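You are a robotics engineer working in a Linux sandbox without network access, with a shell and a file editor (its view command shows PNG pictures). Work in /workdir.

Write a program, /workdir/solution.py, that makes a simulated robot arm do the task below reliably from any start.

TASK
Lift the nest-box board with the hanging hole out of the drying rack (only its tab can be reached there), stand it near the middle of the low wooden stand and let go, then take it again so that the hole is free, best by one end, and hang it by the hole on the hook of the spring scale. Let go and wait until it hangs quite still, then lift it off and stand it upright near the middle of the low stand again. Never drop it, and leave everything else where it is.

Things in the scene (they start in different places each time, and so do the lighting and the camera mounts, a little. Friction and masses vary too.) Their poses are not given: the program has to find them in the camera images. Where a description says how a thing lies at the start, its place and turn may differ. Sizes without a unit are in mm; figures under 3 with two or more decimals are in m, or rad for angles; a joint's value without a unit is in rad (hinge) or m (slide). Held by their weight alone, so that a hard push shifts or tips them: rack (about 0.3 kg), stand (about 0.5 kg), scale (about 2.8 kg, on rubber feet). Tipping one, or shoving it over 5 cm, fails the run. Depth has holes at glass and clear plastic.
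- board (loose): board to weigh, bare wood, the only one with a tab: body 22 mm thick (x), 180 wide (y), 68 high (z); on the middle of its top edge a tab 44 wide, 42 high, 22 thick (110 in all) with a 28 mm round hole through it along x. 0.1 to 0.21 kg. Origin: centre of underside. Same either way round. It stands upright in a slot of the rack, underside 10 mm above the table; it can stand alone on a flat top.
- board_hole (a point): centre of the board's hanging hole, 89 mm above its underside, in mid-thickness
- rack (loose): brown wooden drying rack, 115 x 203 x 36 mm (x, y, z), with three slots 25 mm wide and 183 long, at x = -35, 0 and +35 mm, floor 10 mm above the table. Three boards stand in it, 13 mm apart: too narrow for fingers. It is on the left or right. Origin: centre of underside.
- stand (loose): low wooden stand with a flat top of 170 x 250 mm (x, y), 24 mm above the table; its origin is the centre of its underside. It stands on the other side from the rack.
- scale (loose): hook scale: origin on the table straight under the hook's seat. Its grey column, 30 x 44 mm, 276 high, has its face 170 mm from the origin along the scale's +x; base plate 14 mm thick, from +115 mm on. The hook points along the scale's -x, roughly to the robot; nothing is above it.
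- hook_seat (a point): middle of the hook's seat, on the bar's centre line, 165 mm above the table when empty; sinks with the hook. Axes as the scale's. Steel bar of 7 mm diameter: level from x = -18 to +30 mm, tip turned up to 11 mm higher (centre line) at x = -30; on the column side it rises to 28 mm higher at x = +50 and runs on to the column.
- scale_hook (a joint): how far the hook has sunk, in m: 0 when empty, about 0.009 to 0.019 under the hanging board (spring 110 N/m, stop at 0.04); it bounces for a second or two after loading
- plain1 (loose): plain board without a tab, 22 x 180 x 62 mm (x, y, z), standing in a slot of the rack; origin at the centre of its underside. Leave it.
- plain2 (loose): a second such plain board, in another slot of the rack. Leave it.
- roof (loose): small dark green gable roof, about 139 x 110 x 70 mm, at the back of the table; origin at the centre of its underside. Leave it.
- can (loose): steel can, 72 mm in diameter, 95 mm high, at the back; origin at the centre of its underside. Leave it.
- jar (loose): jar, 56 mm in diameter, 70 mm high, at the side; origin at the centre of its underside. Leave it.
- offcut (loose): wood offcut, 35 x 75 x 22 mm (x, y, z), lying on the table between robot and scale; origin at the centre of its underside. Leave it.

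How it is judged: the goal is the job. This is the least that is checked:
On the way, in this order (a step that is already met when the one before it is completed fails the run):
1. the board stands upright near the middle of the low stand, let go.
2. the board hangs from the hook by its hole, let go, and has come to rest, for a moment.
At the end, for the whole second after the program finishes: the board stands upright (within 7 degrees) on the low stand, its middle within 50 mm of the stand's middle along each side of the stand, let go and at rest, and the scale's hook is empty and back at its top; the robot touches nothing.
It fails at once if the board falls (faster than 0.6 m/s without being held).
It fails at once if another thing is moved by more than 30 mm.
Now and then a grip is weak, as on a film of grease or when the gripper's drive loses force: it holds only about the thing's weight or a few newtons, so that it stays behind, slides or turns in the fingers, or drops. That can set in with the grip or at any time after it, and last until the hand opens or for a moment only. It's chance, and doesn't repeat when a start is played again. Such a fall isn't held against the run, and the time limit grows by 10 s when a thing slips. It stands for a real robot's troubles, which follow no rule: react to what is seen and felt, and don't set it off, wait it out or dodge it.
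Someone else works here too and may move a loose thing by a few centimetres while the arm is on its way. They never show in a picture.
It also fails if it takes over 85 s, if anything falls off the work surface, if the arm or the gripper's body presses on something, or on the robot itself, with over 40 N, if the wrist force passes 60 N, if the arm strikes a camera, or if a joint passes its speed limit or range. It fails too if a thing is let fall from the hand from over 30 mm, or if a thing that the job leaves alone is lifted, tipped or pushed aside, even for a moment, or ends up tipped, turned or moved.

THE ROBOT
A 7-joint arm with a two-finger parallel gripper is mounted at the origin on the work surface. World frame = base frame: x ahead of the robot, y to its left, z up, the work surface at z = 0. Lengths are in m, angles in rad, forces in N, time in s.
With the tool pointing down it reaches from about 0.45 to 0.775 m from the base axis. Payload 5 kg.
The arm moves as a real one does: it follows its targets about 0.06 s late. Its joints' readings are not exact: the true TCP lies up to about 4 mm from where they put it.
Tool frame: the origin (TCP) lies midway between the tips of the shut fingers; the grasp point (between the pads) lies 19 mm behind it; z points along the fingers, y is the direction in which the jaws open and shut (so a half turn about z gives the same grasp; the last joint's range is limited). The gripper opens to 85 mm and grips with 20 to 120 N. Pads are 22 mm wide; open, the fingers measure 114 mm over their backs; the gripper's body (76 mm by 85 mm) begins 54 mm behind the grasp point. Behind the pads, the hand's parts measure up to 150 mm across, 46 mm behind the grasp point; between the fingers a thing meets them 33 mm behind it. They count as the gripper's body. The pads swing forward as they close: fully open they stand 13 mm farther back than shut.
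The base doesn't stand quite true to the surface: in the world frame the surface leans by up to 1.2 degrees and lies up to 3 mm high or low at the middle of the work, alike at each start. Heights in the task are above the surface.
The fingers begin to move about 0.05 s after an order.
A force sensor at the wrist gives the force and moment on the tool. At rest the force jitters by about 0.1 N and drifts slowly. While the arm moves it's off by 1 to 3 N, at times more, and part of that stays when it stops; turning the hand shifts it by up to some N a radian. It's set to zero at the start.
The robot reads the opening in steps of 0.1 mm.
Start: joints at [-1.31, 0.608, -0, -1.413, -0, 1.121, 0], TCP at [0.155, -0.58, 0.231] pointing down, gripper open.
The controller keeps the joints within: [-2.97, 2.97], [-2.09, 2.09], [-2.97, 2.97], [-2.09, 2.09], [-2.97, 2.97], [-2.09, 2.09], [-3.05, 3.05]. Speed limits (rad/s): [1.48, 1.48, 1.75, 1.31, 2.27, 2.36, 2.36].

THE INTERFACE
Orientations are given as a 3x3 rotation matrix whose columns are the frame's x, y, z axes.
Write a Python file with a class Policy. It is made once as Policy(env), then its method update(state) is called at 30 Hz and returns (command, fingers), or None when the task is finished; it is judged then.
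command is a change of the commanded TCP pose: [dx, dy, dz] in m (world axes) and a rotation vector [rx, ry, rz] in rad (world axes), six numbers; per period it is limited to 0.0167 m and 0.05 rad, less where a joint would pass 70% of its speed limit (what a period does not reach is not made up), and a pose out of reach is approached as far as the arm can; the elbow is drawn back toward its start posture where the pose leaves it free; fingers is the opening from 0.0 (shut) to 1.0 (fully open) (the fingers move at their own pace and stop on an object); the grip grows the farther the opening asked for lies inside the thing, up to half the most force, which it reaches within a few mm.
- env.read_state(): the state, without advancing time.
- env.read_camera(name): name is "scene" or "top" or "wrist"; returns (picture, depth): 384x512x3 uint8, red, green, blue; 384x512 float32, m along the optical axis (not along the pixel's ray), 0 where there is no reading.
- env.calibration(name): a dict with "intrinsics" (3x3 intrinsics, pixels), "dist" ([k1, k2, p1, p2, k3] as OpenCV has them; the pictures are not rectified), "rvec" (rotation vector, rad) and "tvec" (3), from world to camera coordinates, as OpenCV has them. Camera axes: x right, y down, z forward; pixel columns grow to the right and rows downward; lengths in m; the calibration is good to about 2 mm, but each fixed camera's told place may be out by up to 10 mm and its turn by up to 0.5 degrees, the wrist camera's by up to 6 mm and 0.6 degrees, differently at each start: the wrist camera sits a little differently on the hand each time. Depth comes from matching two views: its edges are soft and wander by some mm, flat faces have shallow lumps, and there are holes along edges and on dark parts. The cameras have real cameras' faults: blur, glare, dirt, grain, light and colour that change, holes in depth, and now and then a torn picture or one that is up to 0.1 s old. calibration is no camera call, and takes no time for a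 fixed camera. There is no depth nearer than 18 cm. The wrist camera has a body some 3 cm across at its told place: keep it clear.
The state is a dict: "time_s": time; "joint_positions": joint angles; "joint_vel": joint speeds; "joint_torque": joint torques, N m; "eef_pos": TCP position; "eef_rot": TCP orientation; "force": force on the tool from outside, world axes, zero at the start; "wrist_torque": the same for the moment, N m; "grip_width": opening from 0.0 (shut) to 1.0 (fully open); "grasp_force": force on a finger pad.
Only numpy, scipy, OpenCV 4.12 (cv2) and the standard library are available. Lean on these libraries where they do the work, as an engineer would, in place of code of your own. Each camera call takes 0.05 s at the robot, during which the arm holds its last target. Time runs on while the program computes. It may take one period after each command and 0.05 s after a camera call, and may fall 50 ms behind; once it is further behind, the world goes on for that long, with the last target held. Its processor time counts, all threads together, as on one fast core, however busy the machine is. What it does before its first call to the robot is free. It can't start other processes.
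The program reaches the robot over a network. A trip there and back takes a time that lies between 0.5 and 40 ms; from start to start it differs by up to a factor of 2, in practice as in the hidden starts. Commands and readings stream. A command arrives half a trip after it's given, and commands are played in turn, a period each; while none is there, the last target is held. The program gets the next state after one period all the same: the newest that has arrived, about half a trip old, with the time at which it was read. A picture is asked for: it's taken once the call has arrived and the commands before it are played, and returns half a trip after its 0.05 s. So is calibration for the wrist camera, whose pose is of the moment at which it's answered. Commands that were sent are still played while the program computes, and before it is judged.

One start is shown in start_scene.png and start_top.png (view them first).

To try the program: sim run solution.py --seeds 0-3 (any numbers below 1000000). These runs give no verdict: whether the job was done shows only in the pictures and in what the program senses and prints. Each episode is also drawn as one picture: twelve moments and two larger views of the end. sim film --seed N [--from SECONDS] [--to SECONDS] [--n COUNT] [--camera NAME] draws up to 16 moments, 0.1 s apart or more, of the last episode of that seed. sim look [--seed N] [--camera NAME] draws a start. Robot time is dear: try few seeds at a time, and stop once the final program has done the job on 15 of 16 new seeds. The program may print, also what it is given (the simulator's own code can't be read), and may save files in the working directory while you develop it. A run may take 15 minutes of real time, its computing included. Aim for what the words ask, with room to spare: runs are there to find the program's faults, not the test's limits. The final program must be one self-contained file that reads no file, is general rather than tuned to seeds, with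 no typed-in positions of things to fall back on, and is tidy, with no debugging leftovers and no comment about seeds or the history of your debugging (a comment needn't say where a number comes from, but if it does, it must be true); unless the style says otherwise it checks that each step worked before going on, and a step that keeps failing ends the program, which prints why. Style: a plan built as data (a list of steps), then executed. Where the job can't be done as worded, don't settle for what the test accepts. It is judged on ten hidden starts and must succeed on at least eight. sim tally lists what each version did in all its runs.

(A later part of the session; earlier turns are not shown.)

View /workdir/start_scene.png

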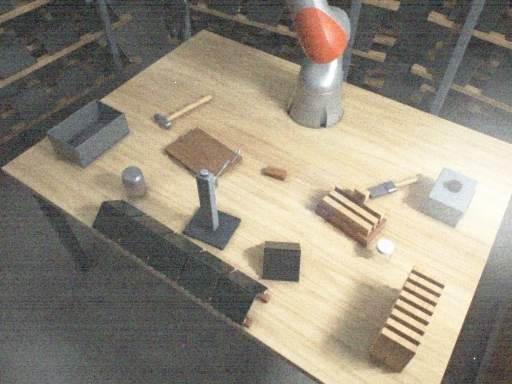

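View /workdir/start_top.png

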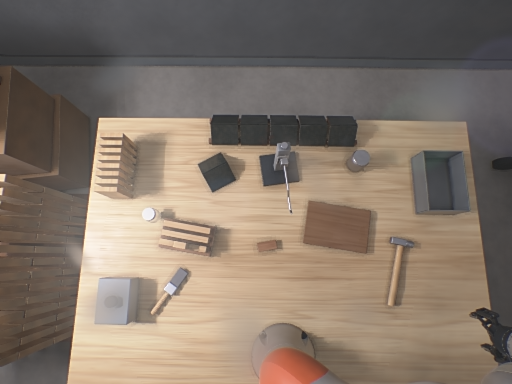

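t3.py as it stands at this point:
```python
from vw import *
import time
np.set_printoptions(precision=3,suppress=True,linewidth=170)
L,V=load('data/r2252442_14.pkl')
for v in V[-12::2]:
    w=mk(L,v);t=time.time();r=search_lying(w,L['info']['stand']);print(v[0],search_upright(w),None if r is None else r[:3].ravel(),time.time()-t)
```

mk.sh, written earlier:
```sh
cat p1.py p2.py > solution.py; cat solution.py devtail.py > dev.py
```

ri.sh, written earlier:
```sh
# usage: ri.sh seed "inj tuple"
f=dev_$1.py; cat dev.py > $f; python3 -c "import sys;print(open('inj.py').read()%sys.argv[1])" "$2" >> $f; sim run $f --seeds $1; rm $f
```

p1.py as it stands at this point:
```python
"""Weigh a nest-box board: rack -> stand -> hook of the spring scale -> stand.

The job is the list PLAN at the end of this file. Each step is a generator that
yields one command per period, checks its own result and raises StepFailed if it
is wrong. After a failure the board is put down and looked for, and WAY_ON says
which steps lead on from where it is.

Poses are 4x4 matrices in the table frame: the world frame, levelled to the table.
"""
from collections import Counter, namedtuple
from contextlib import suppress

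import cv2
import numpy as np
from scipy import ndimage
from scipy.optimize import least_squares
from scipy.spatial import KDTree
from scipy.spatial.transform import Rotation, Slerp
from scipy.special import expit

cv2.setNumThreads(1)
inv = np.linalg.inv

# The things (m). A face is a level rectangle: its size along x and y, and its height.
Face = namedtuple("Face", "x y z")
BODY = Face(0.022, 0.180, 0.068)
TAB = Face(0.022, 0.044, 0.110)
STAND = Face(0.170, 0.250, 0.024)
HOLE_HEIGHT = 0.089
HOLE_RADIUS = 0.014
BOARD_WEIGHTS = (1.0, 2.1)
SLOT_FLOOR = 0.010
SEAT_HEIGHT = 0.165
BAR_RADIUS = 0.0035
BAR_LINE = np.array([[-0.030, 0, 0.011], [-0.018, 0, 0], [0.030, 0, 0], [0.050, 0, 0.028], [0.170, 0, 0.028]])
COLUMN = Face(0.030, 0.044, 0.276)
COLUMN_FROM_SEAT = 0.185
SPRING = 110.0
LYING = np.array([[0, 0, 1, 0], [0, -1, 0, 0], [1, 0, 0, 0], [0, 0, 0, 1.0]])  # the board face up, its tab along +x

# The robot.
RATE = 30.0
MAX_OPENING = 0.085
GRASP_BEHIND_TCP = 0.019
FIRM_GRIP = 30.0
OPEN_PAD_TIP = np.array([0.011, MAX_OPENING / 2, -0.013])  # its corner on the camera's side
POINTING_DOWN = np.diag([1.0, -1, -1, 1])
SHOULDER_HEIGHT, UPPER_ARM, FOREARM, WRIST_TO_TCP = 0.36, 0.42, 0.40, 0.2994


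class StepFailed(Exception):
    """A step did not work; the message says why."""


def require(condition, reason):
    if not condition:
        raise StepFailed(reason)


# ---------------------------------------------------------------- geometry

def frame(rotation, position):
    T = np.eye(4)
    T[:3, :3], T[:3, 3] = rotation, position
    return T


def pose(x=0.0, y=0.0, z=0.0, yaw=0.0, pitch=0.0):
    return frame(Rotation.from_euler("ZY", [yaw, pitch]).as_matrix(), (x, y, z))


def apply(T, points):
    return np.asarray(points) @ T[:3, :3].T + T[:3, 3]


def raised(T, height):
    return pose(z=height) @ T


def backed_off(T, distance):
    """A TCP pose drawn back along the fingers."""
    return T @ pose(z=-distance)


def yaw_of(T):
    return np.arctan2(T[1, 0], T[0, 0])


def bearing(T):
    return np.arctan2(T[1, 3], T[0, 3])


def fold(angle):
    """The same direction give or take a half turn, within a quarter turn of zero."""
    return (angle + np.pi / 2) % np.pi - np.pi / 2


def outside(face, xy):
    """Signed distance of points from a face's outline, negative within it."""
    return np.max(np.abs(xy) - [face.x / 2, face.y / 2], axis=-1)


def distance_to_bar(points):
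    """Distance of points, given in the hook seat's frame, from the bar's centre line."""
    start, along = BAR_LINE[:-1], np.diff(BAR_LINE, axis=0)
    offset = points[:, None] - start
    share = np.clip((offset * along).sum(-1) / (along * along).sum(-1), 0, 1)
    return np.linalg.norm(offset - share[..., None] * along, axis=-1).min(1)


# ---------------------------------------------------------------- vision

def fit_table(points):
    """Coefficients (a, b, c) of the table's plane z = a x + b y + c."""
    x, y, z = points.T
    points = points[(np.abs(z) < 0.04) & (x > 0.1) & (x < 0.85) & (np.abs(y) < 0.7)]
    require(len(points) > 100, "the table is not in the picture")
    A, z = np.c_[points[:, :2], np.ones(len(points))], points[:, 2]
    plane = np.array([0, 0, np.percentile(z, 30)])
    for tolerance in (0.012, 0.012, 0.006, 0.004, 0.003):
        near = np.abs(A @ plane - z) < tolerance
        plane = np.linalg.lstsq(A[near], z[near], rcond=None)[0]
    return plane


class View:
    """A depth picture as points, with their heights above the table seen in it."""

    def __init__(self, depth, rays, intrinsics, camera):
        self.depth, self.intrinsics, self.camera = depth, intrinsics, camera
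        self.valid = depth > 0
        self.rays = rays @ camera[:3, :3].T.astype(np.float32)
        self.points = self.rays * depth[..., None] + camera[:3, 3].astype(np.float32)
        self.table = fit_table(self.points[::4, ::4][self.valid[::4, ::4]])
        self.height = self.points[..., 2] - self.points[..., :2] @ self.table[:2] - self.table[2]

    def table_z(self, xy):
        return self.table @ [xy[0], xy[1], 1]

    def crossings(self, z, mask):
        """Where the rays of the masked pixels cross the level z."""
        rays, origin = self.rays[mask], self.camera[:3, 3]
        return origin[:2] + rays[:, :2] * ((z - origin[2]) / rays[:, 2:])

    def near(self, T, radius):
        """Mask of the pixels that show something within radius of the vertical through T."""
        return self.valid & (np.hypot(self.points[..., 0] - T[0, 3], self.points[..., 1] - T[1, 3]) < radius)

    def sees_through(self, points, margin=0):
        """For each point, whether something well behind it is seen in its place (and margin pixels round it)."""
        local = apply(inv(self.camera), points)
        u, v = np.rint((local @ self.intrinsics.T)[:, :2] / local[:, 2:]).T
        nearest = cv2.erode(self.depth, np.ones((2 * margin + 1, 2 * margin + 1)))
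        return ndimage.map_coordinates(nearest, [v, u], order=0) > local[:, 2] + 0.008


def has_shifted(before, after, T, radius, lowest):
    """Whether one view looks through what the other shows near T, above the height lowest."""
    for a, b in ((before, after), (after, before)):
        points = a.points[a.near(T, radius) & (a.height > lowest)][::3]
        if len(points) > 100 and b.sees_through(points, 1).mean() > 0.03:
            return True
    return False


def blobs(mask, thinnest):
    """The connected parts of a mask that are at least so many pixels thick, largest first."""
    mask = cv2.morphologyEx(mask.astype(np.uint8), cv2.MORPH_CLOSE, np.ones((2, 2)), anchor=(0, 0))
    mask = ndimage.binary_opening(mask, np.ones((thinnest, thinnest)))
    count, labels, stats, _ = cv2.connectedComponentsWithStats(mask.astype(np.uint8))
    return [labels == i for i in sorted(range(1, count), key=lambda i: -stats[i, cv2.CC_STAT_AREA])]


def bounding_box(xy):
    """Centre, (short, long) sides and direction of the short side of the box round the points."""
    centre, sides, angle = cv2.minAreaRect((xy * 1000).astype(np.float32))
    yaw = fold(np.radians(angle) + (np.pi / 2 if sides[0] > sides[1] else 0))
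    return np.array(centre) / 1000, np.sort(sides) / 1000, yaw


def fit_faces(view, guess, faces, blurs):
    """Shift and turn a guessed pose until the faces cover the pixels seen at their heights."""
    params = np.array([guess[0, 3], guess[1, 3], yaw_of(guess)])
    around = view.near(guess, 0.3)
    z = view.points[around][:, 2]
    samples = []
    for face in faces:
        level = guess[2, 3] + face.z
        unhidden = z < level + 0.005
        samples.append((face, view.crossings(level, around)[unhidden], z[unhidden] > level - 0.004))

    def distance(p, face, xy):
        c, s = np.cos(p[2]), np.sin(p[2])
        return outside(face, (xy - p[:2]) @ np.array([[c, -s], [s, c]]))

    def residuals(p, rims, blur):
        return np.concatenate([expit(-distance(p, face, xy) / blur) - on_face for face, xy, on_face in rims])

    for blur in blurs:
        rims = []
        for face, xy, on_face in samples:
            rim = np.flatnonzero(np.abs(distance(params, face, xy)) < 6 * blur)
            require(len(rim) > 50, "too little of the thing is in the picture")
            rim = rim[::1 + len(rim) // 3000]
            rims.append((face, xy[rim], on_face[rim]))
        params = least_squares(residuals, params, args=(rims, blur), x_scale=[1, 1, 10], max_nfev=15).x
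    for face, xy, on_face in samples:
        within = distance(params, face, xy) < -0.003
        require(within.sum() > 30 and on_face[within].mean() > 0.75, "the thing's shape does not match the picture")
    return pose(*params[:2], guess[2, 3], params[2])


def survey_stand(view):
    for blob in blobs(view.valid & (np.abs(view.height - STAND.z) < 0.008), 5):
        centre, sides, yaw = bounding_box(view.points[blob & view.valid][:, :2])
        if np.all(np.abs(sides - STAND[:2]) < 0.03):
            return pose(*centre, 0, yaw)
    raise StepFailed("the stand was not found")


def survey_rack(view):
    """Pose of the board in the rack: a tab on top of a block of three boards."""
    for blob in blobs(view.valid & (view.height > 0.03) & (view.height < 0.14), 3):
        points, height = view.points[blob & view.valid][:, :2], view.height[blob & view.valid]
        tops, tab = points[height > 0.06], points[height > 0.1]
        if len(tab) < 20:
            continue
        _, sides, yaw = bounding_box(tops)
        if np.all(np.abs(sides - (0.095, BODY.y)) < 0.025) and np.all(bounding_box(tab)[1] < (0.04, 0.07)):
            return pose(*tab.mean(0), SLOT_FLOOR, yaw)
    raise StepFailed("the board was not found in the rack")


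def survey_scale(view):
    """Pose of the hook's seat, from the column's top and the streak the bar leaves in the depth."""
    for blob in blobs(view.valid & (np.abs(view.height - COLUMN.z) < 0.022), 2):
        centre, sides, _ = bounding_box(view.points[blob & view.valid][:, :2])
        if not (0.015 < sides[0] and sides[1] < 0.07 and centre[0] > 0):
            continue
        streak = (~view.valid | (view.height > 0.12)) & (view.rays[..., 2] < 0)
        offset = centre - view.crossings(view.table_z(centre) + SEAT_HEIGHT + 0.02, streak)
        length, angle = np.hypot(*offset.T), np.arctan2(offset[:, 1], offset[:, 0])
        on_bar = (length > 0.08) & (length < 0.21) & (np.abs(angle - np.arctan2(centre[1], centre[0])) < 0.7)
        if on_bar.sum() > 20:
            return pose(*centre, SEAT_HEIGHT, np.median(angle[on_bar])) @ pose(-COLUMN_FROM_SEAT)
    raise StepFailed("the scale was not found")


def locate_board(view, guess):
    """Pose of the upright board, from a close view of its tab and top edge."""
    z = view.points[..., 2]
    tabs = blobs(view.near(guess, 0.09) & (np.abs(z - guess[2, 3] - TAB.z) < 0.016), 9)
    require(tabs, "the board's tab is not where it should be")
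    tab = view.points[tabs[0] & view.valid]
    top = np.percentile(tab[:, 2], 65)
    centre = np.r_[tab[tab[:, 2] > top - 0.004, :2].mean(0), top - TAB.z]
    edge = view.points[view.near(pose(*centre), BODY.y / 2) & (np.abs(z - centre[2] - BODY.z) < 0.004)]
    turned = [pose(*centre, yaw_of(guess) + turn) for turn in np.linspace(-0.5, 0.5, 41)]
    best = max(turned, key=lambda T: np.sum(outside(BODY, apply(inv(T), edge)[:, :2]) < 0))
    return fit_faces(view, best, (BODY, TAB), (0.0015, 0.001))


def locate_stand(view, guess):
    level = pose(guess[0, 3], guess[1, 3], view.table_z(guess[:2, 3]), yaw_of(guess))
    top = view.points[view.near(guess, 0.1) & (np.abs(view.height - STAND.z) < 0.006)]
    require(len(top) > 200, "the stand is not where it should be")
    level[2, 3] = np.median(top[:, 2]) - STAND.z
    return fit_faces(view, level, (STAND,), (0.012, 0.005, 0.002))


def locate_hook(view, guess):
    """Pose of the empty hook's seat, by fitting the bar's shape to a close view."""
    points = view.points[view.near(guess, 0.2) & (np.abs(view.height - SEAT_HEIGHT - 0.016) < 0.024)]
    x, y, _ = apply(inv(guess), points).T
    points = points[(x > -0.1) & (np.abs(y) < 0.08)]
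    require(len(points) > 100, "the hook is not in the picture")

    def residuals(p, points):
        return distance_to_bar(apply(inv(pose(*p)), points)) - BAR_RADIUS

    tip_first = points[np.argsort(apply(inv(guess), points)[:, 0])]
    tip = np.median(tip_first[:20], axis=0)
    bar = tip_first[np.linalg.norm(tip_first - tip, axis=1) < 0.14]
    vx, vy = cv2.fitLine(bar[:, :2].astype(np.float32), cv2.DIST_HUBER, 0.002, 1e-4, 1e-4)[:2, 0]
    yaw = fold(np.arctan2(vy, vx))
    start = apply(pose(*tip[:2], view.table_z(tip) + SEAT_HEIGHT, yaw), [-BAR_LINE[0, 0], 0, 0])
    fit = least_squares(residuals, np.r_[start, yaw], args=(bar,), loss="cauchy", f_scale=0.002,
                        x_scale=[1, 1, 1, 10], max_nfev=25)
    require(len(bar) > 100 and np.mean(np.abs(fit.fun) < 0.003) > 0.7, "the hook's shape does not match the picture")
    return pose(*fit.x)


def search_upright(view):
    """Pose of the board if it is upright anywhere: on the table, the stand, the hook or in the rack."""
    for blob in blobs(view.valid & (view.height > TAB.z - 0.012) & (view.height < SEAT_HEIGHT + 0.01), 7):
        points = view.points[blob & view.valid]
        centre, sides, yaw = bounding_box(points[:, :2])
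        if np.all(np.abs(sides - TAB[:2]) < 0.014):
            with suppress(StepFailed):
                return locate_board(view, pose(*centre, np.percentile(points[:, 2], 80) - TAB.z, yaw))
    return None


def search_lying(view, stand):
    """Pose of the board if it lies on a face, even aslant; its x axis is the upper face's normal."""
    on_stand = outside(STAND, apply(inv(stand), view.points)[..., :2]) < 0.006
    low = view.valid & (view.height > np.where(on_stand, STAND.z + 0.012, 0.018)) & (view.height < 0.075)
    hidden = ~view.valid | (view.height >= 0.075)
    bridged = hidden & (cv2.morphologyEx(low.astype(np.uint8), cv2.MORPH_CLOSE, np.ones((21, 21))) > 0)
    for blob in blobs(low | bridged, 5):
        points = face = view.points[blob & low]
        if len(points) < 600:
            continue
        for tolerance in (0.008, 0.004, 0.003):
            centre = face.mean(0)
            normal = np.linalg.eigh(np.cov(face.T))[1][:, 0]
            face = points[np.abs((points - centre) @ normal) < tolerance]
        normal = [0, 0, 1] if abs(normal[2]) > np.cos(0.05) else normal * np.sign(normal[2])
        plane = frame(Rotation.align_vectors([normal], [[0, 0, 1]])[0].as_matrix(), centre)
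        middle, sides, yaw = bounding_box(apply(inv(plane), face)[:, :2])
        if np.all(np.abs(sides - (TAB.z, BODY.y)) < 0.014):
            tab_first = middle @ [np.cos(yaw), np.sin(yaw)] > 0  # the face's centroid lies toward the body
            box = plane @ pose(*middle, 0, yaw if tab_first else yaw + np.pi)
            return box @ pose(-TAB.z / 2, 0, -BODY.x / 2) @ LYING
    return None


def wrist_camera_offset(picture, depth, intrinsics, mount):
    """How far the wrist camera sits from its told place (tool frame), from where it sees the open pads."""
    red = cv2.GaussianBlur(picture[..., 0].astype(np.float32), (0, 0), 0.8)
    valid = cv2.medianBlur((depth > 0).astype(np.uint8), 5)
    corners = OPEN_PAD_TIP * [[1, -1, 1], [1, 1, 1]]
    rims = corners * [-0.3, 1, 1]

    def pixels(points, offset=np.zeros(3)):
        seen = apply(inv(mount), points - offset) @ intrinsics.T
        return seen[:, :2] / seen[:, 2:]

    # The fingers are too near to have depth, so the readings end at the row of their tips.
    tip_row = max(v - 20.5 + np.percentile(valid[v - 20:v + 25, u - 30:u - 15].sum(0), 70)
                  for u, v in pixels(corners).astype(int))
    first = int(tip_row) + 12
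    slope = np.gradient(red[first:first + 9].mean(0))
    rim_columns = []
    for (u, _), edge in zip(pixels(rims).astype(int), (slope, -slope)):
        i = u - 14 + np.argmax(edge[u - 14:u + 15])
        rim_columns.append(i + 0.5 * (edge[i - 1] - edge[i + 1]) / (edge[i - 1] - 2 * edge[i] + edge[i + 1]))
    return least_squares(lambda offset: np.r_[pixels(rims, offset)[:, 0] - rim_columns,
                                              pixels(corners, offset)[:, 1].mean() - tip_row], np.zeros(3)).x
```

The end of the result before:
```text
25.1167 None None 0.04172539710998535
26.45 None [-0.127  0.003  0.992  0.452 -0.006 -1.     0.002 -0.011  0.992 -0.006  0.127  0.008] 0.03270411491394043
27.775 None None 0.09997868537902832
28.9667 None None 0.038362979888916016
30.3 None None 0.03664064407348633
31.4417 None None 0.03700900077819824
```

```bash
cd /workdir; cat >> t3.py <<'E'
o=[]
for v in V[-12::2][:4]:
    view=mk(L,v);stand=L['info']['stand']
    on_stand = outside(STAND, apply(inv(stand), view.points)[..., :2]) < 0.006
    low = view.valid & (view.height > np.where(on_stand, STAND.z + 0.012, 0.018)) & (view.height < 0.075)
    hidden = ~view.valid | (view.height >= 0.075)
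    bridged = hidden & (cv2.morphologyEx(low.astype(np.uint8), cv2.MORPH_CLOSE, np.ones((21, 21))) > 0)
    im=v[6][...,::-1].copy()
    for k,b in enumerate(blobs(low|bridged,5)):
        im[b&low]=np.random.default_rng(k).integers(0,255,3);im[b&~low]=255
        if (b&low).sum()>600:print(v[0],bounding_box(view.points[b&low][:,:2]))
    o.append(im)
cv2.imwrite('v1.png',np.vstack([np.hstack(o[:2]),np.hstack(o[2:])]))
E
python3 t3.py
```

View /workdir/v1.png

```text
25.1167 None None 0.05324244499206543
26.45 None [-0.127  0.003  0.992  0.452 -0.006 -1.     0.002 -0.011  0.992 -0.006  0.127  0.008] 0.033907175064086914
27.775 None None 0.0998067855834961
28.9667 None None 0.03697848320007324
30.3 None None 0.035971879959106445
31.4417 None None 0.03672528266906738
25.1167 (array([0.529, 0.149]), array([0.149, 0.484]), np.float64(-0.012688364697573284))
25.1167 (array([0.838, 0.086]), array([0.045, 0.232]), np.float64(-0.11076246763304987))
25.1167 (array([0.718, 0.273]), array([0.115, 0.121]), np.float64(-0.10896723074222692))
25.1167 (array([ 0.54 , -0.596]), array([0.066, 0.154]), np.float64(-0.5179920225553545))
25.1167 (array([ 0.255, -0.494]), array([0.085, 0.257]), np.float64(0.9403127126897308))
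26.45 (array([0.526, 0.253]), array([0.124, 0.228]), np.float64(0.1555290903585751))
26.45 (array([ 0.509, -0.01 ]), array([0.115, 0.168]), np.float64(0.007178843561998827))
26.45 (array([0.717, 0.267]), array([0.114, 0.116]), np.float64(1.4180186313822665))
26.45 (array([ 0.254, -0.495]), array([0.084, 0.258]), np.float64(0.9475973903774788))
27.775 (array([0.527, 0.129]), array([0.148, 0.447]), np.float64(-0.012931111830933872))
27.775 (array([0.834, 0.088]), array([0.042, 0.231]), np.float64(-0.19177556167715082))
27.775 (array([0.718, 0.275]), array([0.115, 0.125]), np.float64(-0.11687442233478151))
27.775 (array([ 0.541, -0.593]), array([0.065, 0.152]), np.float64(-0.5353235420344546))
27.775 (array([ 0.255, -0.494]), array([0.083, 0.257]), np.float64(0.9423245977352313))
28.9667 (array([0.527, 0.252]), array([0.126, 0.226]), np.float64(0.16136013149957407))
28.9667 (array([ 0.51 , -0.006]), array([0.115, 0.175]), np.float64(-0.0013705958550094266))
28.9667 (array([0.717, 0.272]), array([0.117, 0.123]), np.float64(-0.16211287398168484))
28.9667 (array([ 0.246, -0.505]), array([0.086, 0.254]), np.float64(1.046178359447424))
```

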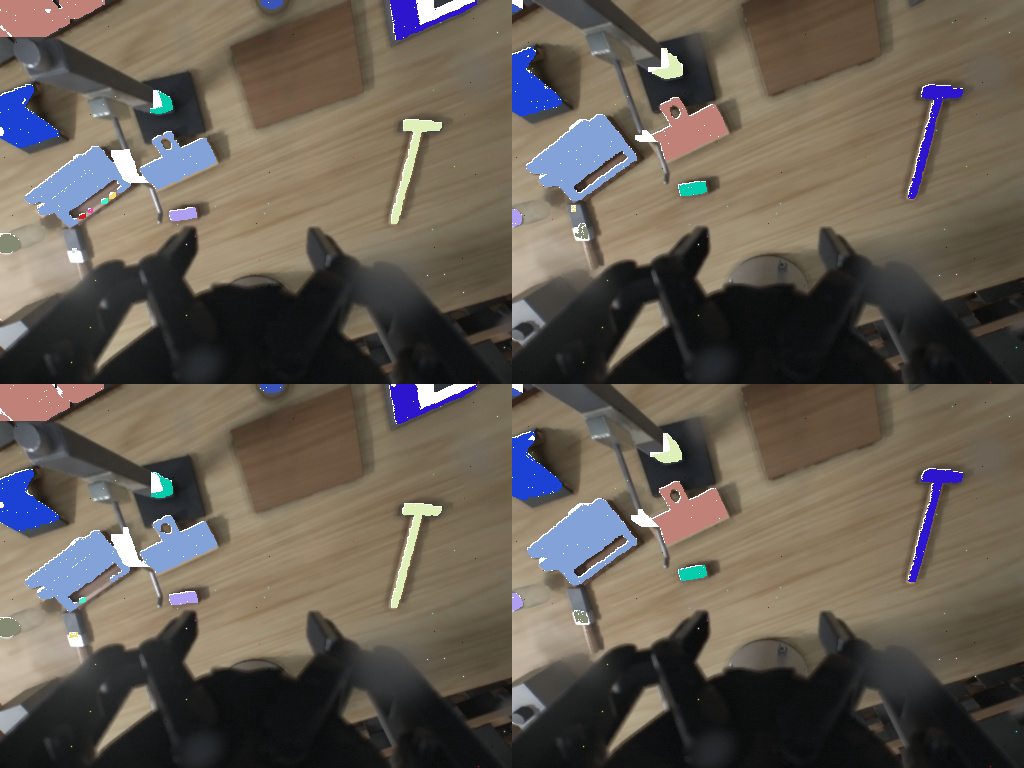

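```bash
cd /workdir; python3 - <<'E'
s=open('p1.py').read()
i=s.index("    hidden = ~view.valid");j=s.index("        if len(points) < 600")
s=s[:i]+"    for blob in blobs(low, 5):\n        points = face = view.points[blob & low]\n"+s[j:]
s=s.replace("(TAB.z, BODY.y)) < 0.014","(TAB.z, BODY.y)) < 0.016")
s=s.replace("        if len(points) < 600:\n            continue","        if len(points) < 600:\n            break")
open('p1.py','w').write(s)
E
sh mk.sh; python3 t3.py | head -6; sh ri.sh 7 "('bring it before the hook',1.0,'weak',99)" | grep -v 'locate_\|^shift'; sh ri.sh 8 "('carry it to the stand',1.7,'drop',0.25)" | grep -v 'locate_stand\|^shift'
```

```text
25.1167 None [-0.127  0.016  0.992  0.452 -0.001 -1.     0.016 -0.004  0.992  0.001  0.127  0.008] 0.0366663932800293
26.45 None [-0.127  0.003  0.992  0.452 -0.006 -1.     0.002 -0.011  0.992 -0.005  0.127  0.008] 0.03256869316101074
27.775 None [-0.126  0.025  0.992  0.452 -0.003 -1.     0.025 -0.005  0.992 -0.     0.126  0.008] 0.09867691993713379
28.9667 None [-0.125 -0.002  0.992  0.452 -0.004 -1.    -0.003 -0.011  0.992 -0.004  0.125  0.008] 0.03353595733642578
30.3 None [-0.128  0.014  0.992  0.452 -0.003 -1.     0.014 -0.003  0.992 -0.001  0.128  0.008] 0.034010887145996094
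31.4417 None [-0.127  0.012  0.992  0.452 -0.007 -1.     0.011 -0.011  0.992 -0.005  0.128  0.008] 0.03272533416748047
seed 7: stopped at 85.00 s: out of time (85.0 s, 1.45 s of it while the program computed)
  peaks (forces smoothed over 0.04 s; joint_speed as a share of its limit): {'wrist_N': 14.82, 'joint_speed': 0.69}
  printed:
      0.0 s  find the things
      0.7 s  take the board by its tab
      5.7 s  lift it out
      7.8 s  carry it to the stand
     10.5 s  stand it
     17.4 s  check that it stands
     17.4 s  take it by one end
     21.5 s  lift it from the stand
     22.8 s  bring it before the hook
       >>> inject weak 23.8167
             failed: the grip went weak
     24.2 s  put the board down and find it
             the board is on the stand
     37.8 s  check that it stands
             failed: the board's tab is not where it should be
     38.4 s  put the board down and find it
             the board is lying
     42.5 s  take the lying board
     49.4 s  get a grip to right it with
     49.4 s  set it upright
             the board is upright elsewhere
     57.3 s  take the board by its tab
     63.1 s  lift it out
     65.2 s  carry it to the stand
     66.5 s  stand it
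     74.1 s  check that it stands
     74.1 s  take it by one end
     78.3 s  lift it from the stand
     79.5 s  bring it before the hook
     83.8 s  hang it
seed 7 drawn, picture: /workdir/pics/film_21_7.png
1 run
seed 8: stopped at 22.71 s: the force at the wrist passed 60 N (22.71 s, 0.81 s of it while the program computed)
  peaks (forces smoothed over 0.04 s; joint_speed as a share of its limit): {'wrist_N': 62.28, 'joint_speed': 0.59}
  printed:
      0.0 s  find the things
      0.6 s  take the board by its tab
          locate_board [485.5 237.    8.3   9.2] guess [487.9 233.1  10.    9.6]
      7.3 s  lift it out
      9.4 s  carry it to the stand
       >>> inject drop 11.1333
             failed: the board came out of the fingers
     11.7 s  put the board down and find it
             failed: the board is neither upright nor flat anywhere in sight
     17.0 s  put the board down and find it
             the board is lying
     18.2 s  take the lying board
seed 8 drawn, picture: /workdir/pics/film_22_8.png
1 run
```

```bash
cd /workdir; sim film --seed 7 --from 23.5 --to 38.5 --n 16; sim film --seed 8 --from 17 --to 22.7 --n 12; ls -t data pics | head
```

View /workdir/pics/film_22_8.png

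```text
picture: /workdir/pics/part_0_7.png
picture: /workdir/pics/part_1_8.png
pics:
part_1_8.png
part_0_7.png
film_22_8.png
film_21_7.png
film_20_8.png
film_19_7.png
film_18_6.png
film_18_5.png
film_18_4.png
```

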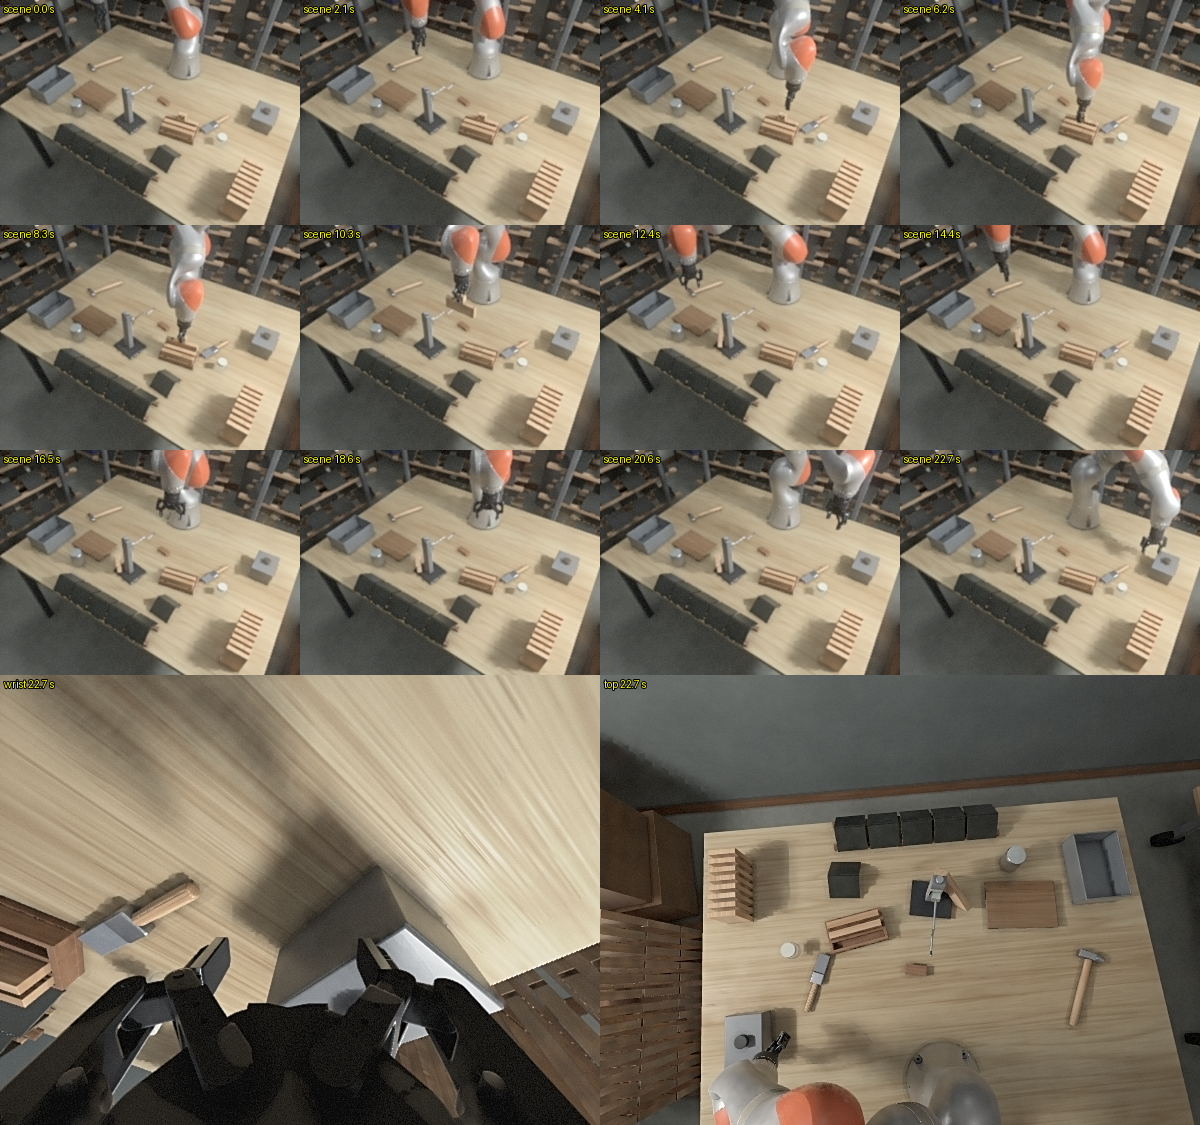

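View /workdir/pics/part_0_7.png

View /workdir/pics/film_21_7.png

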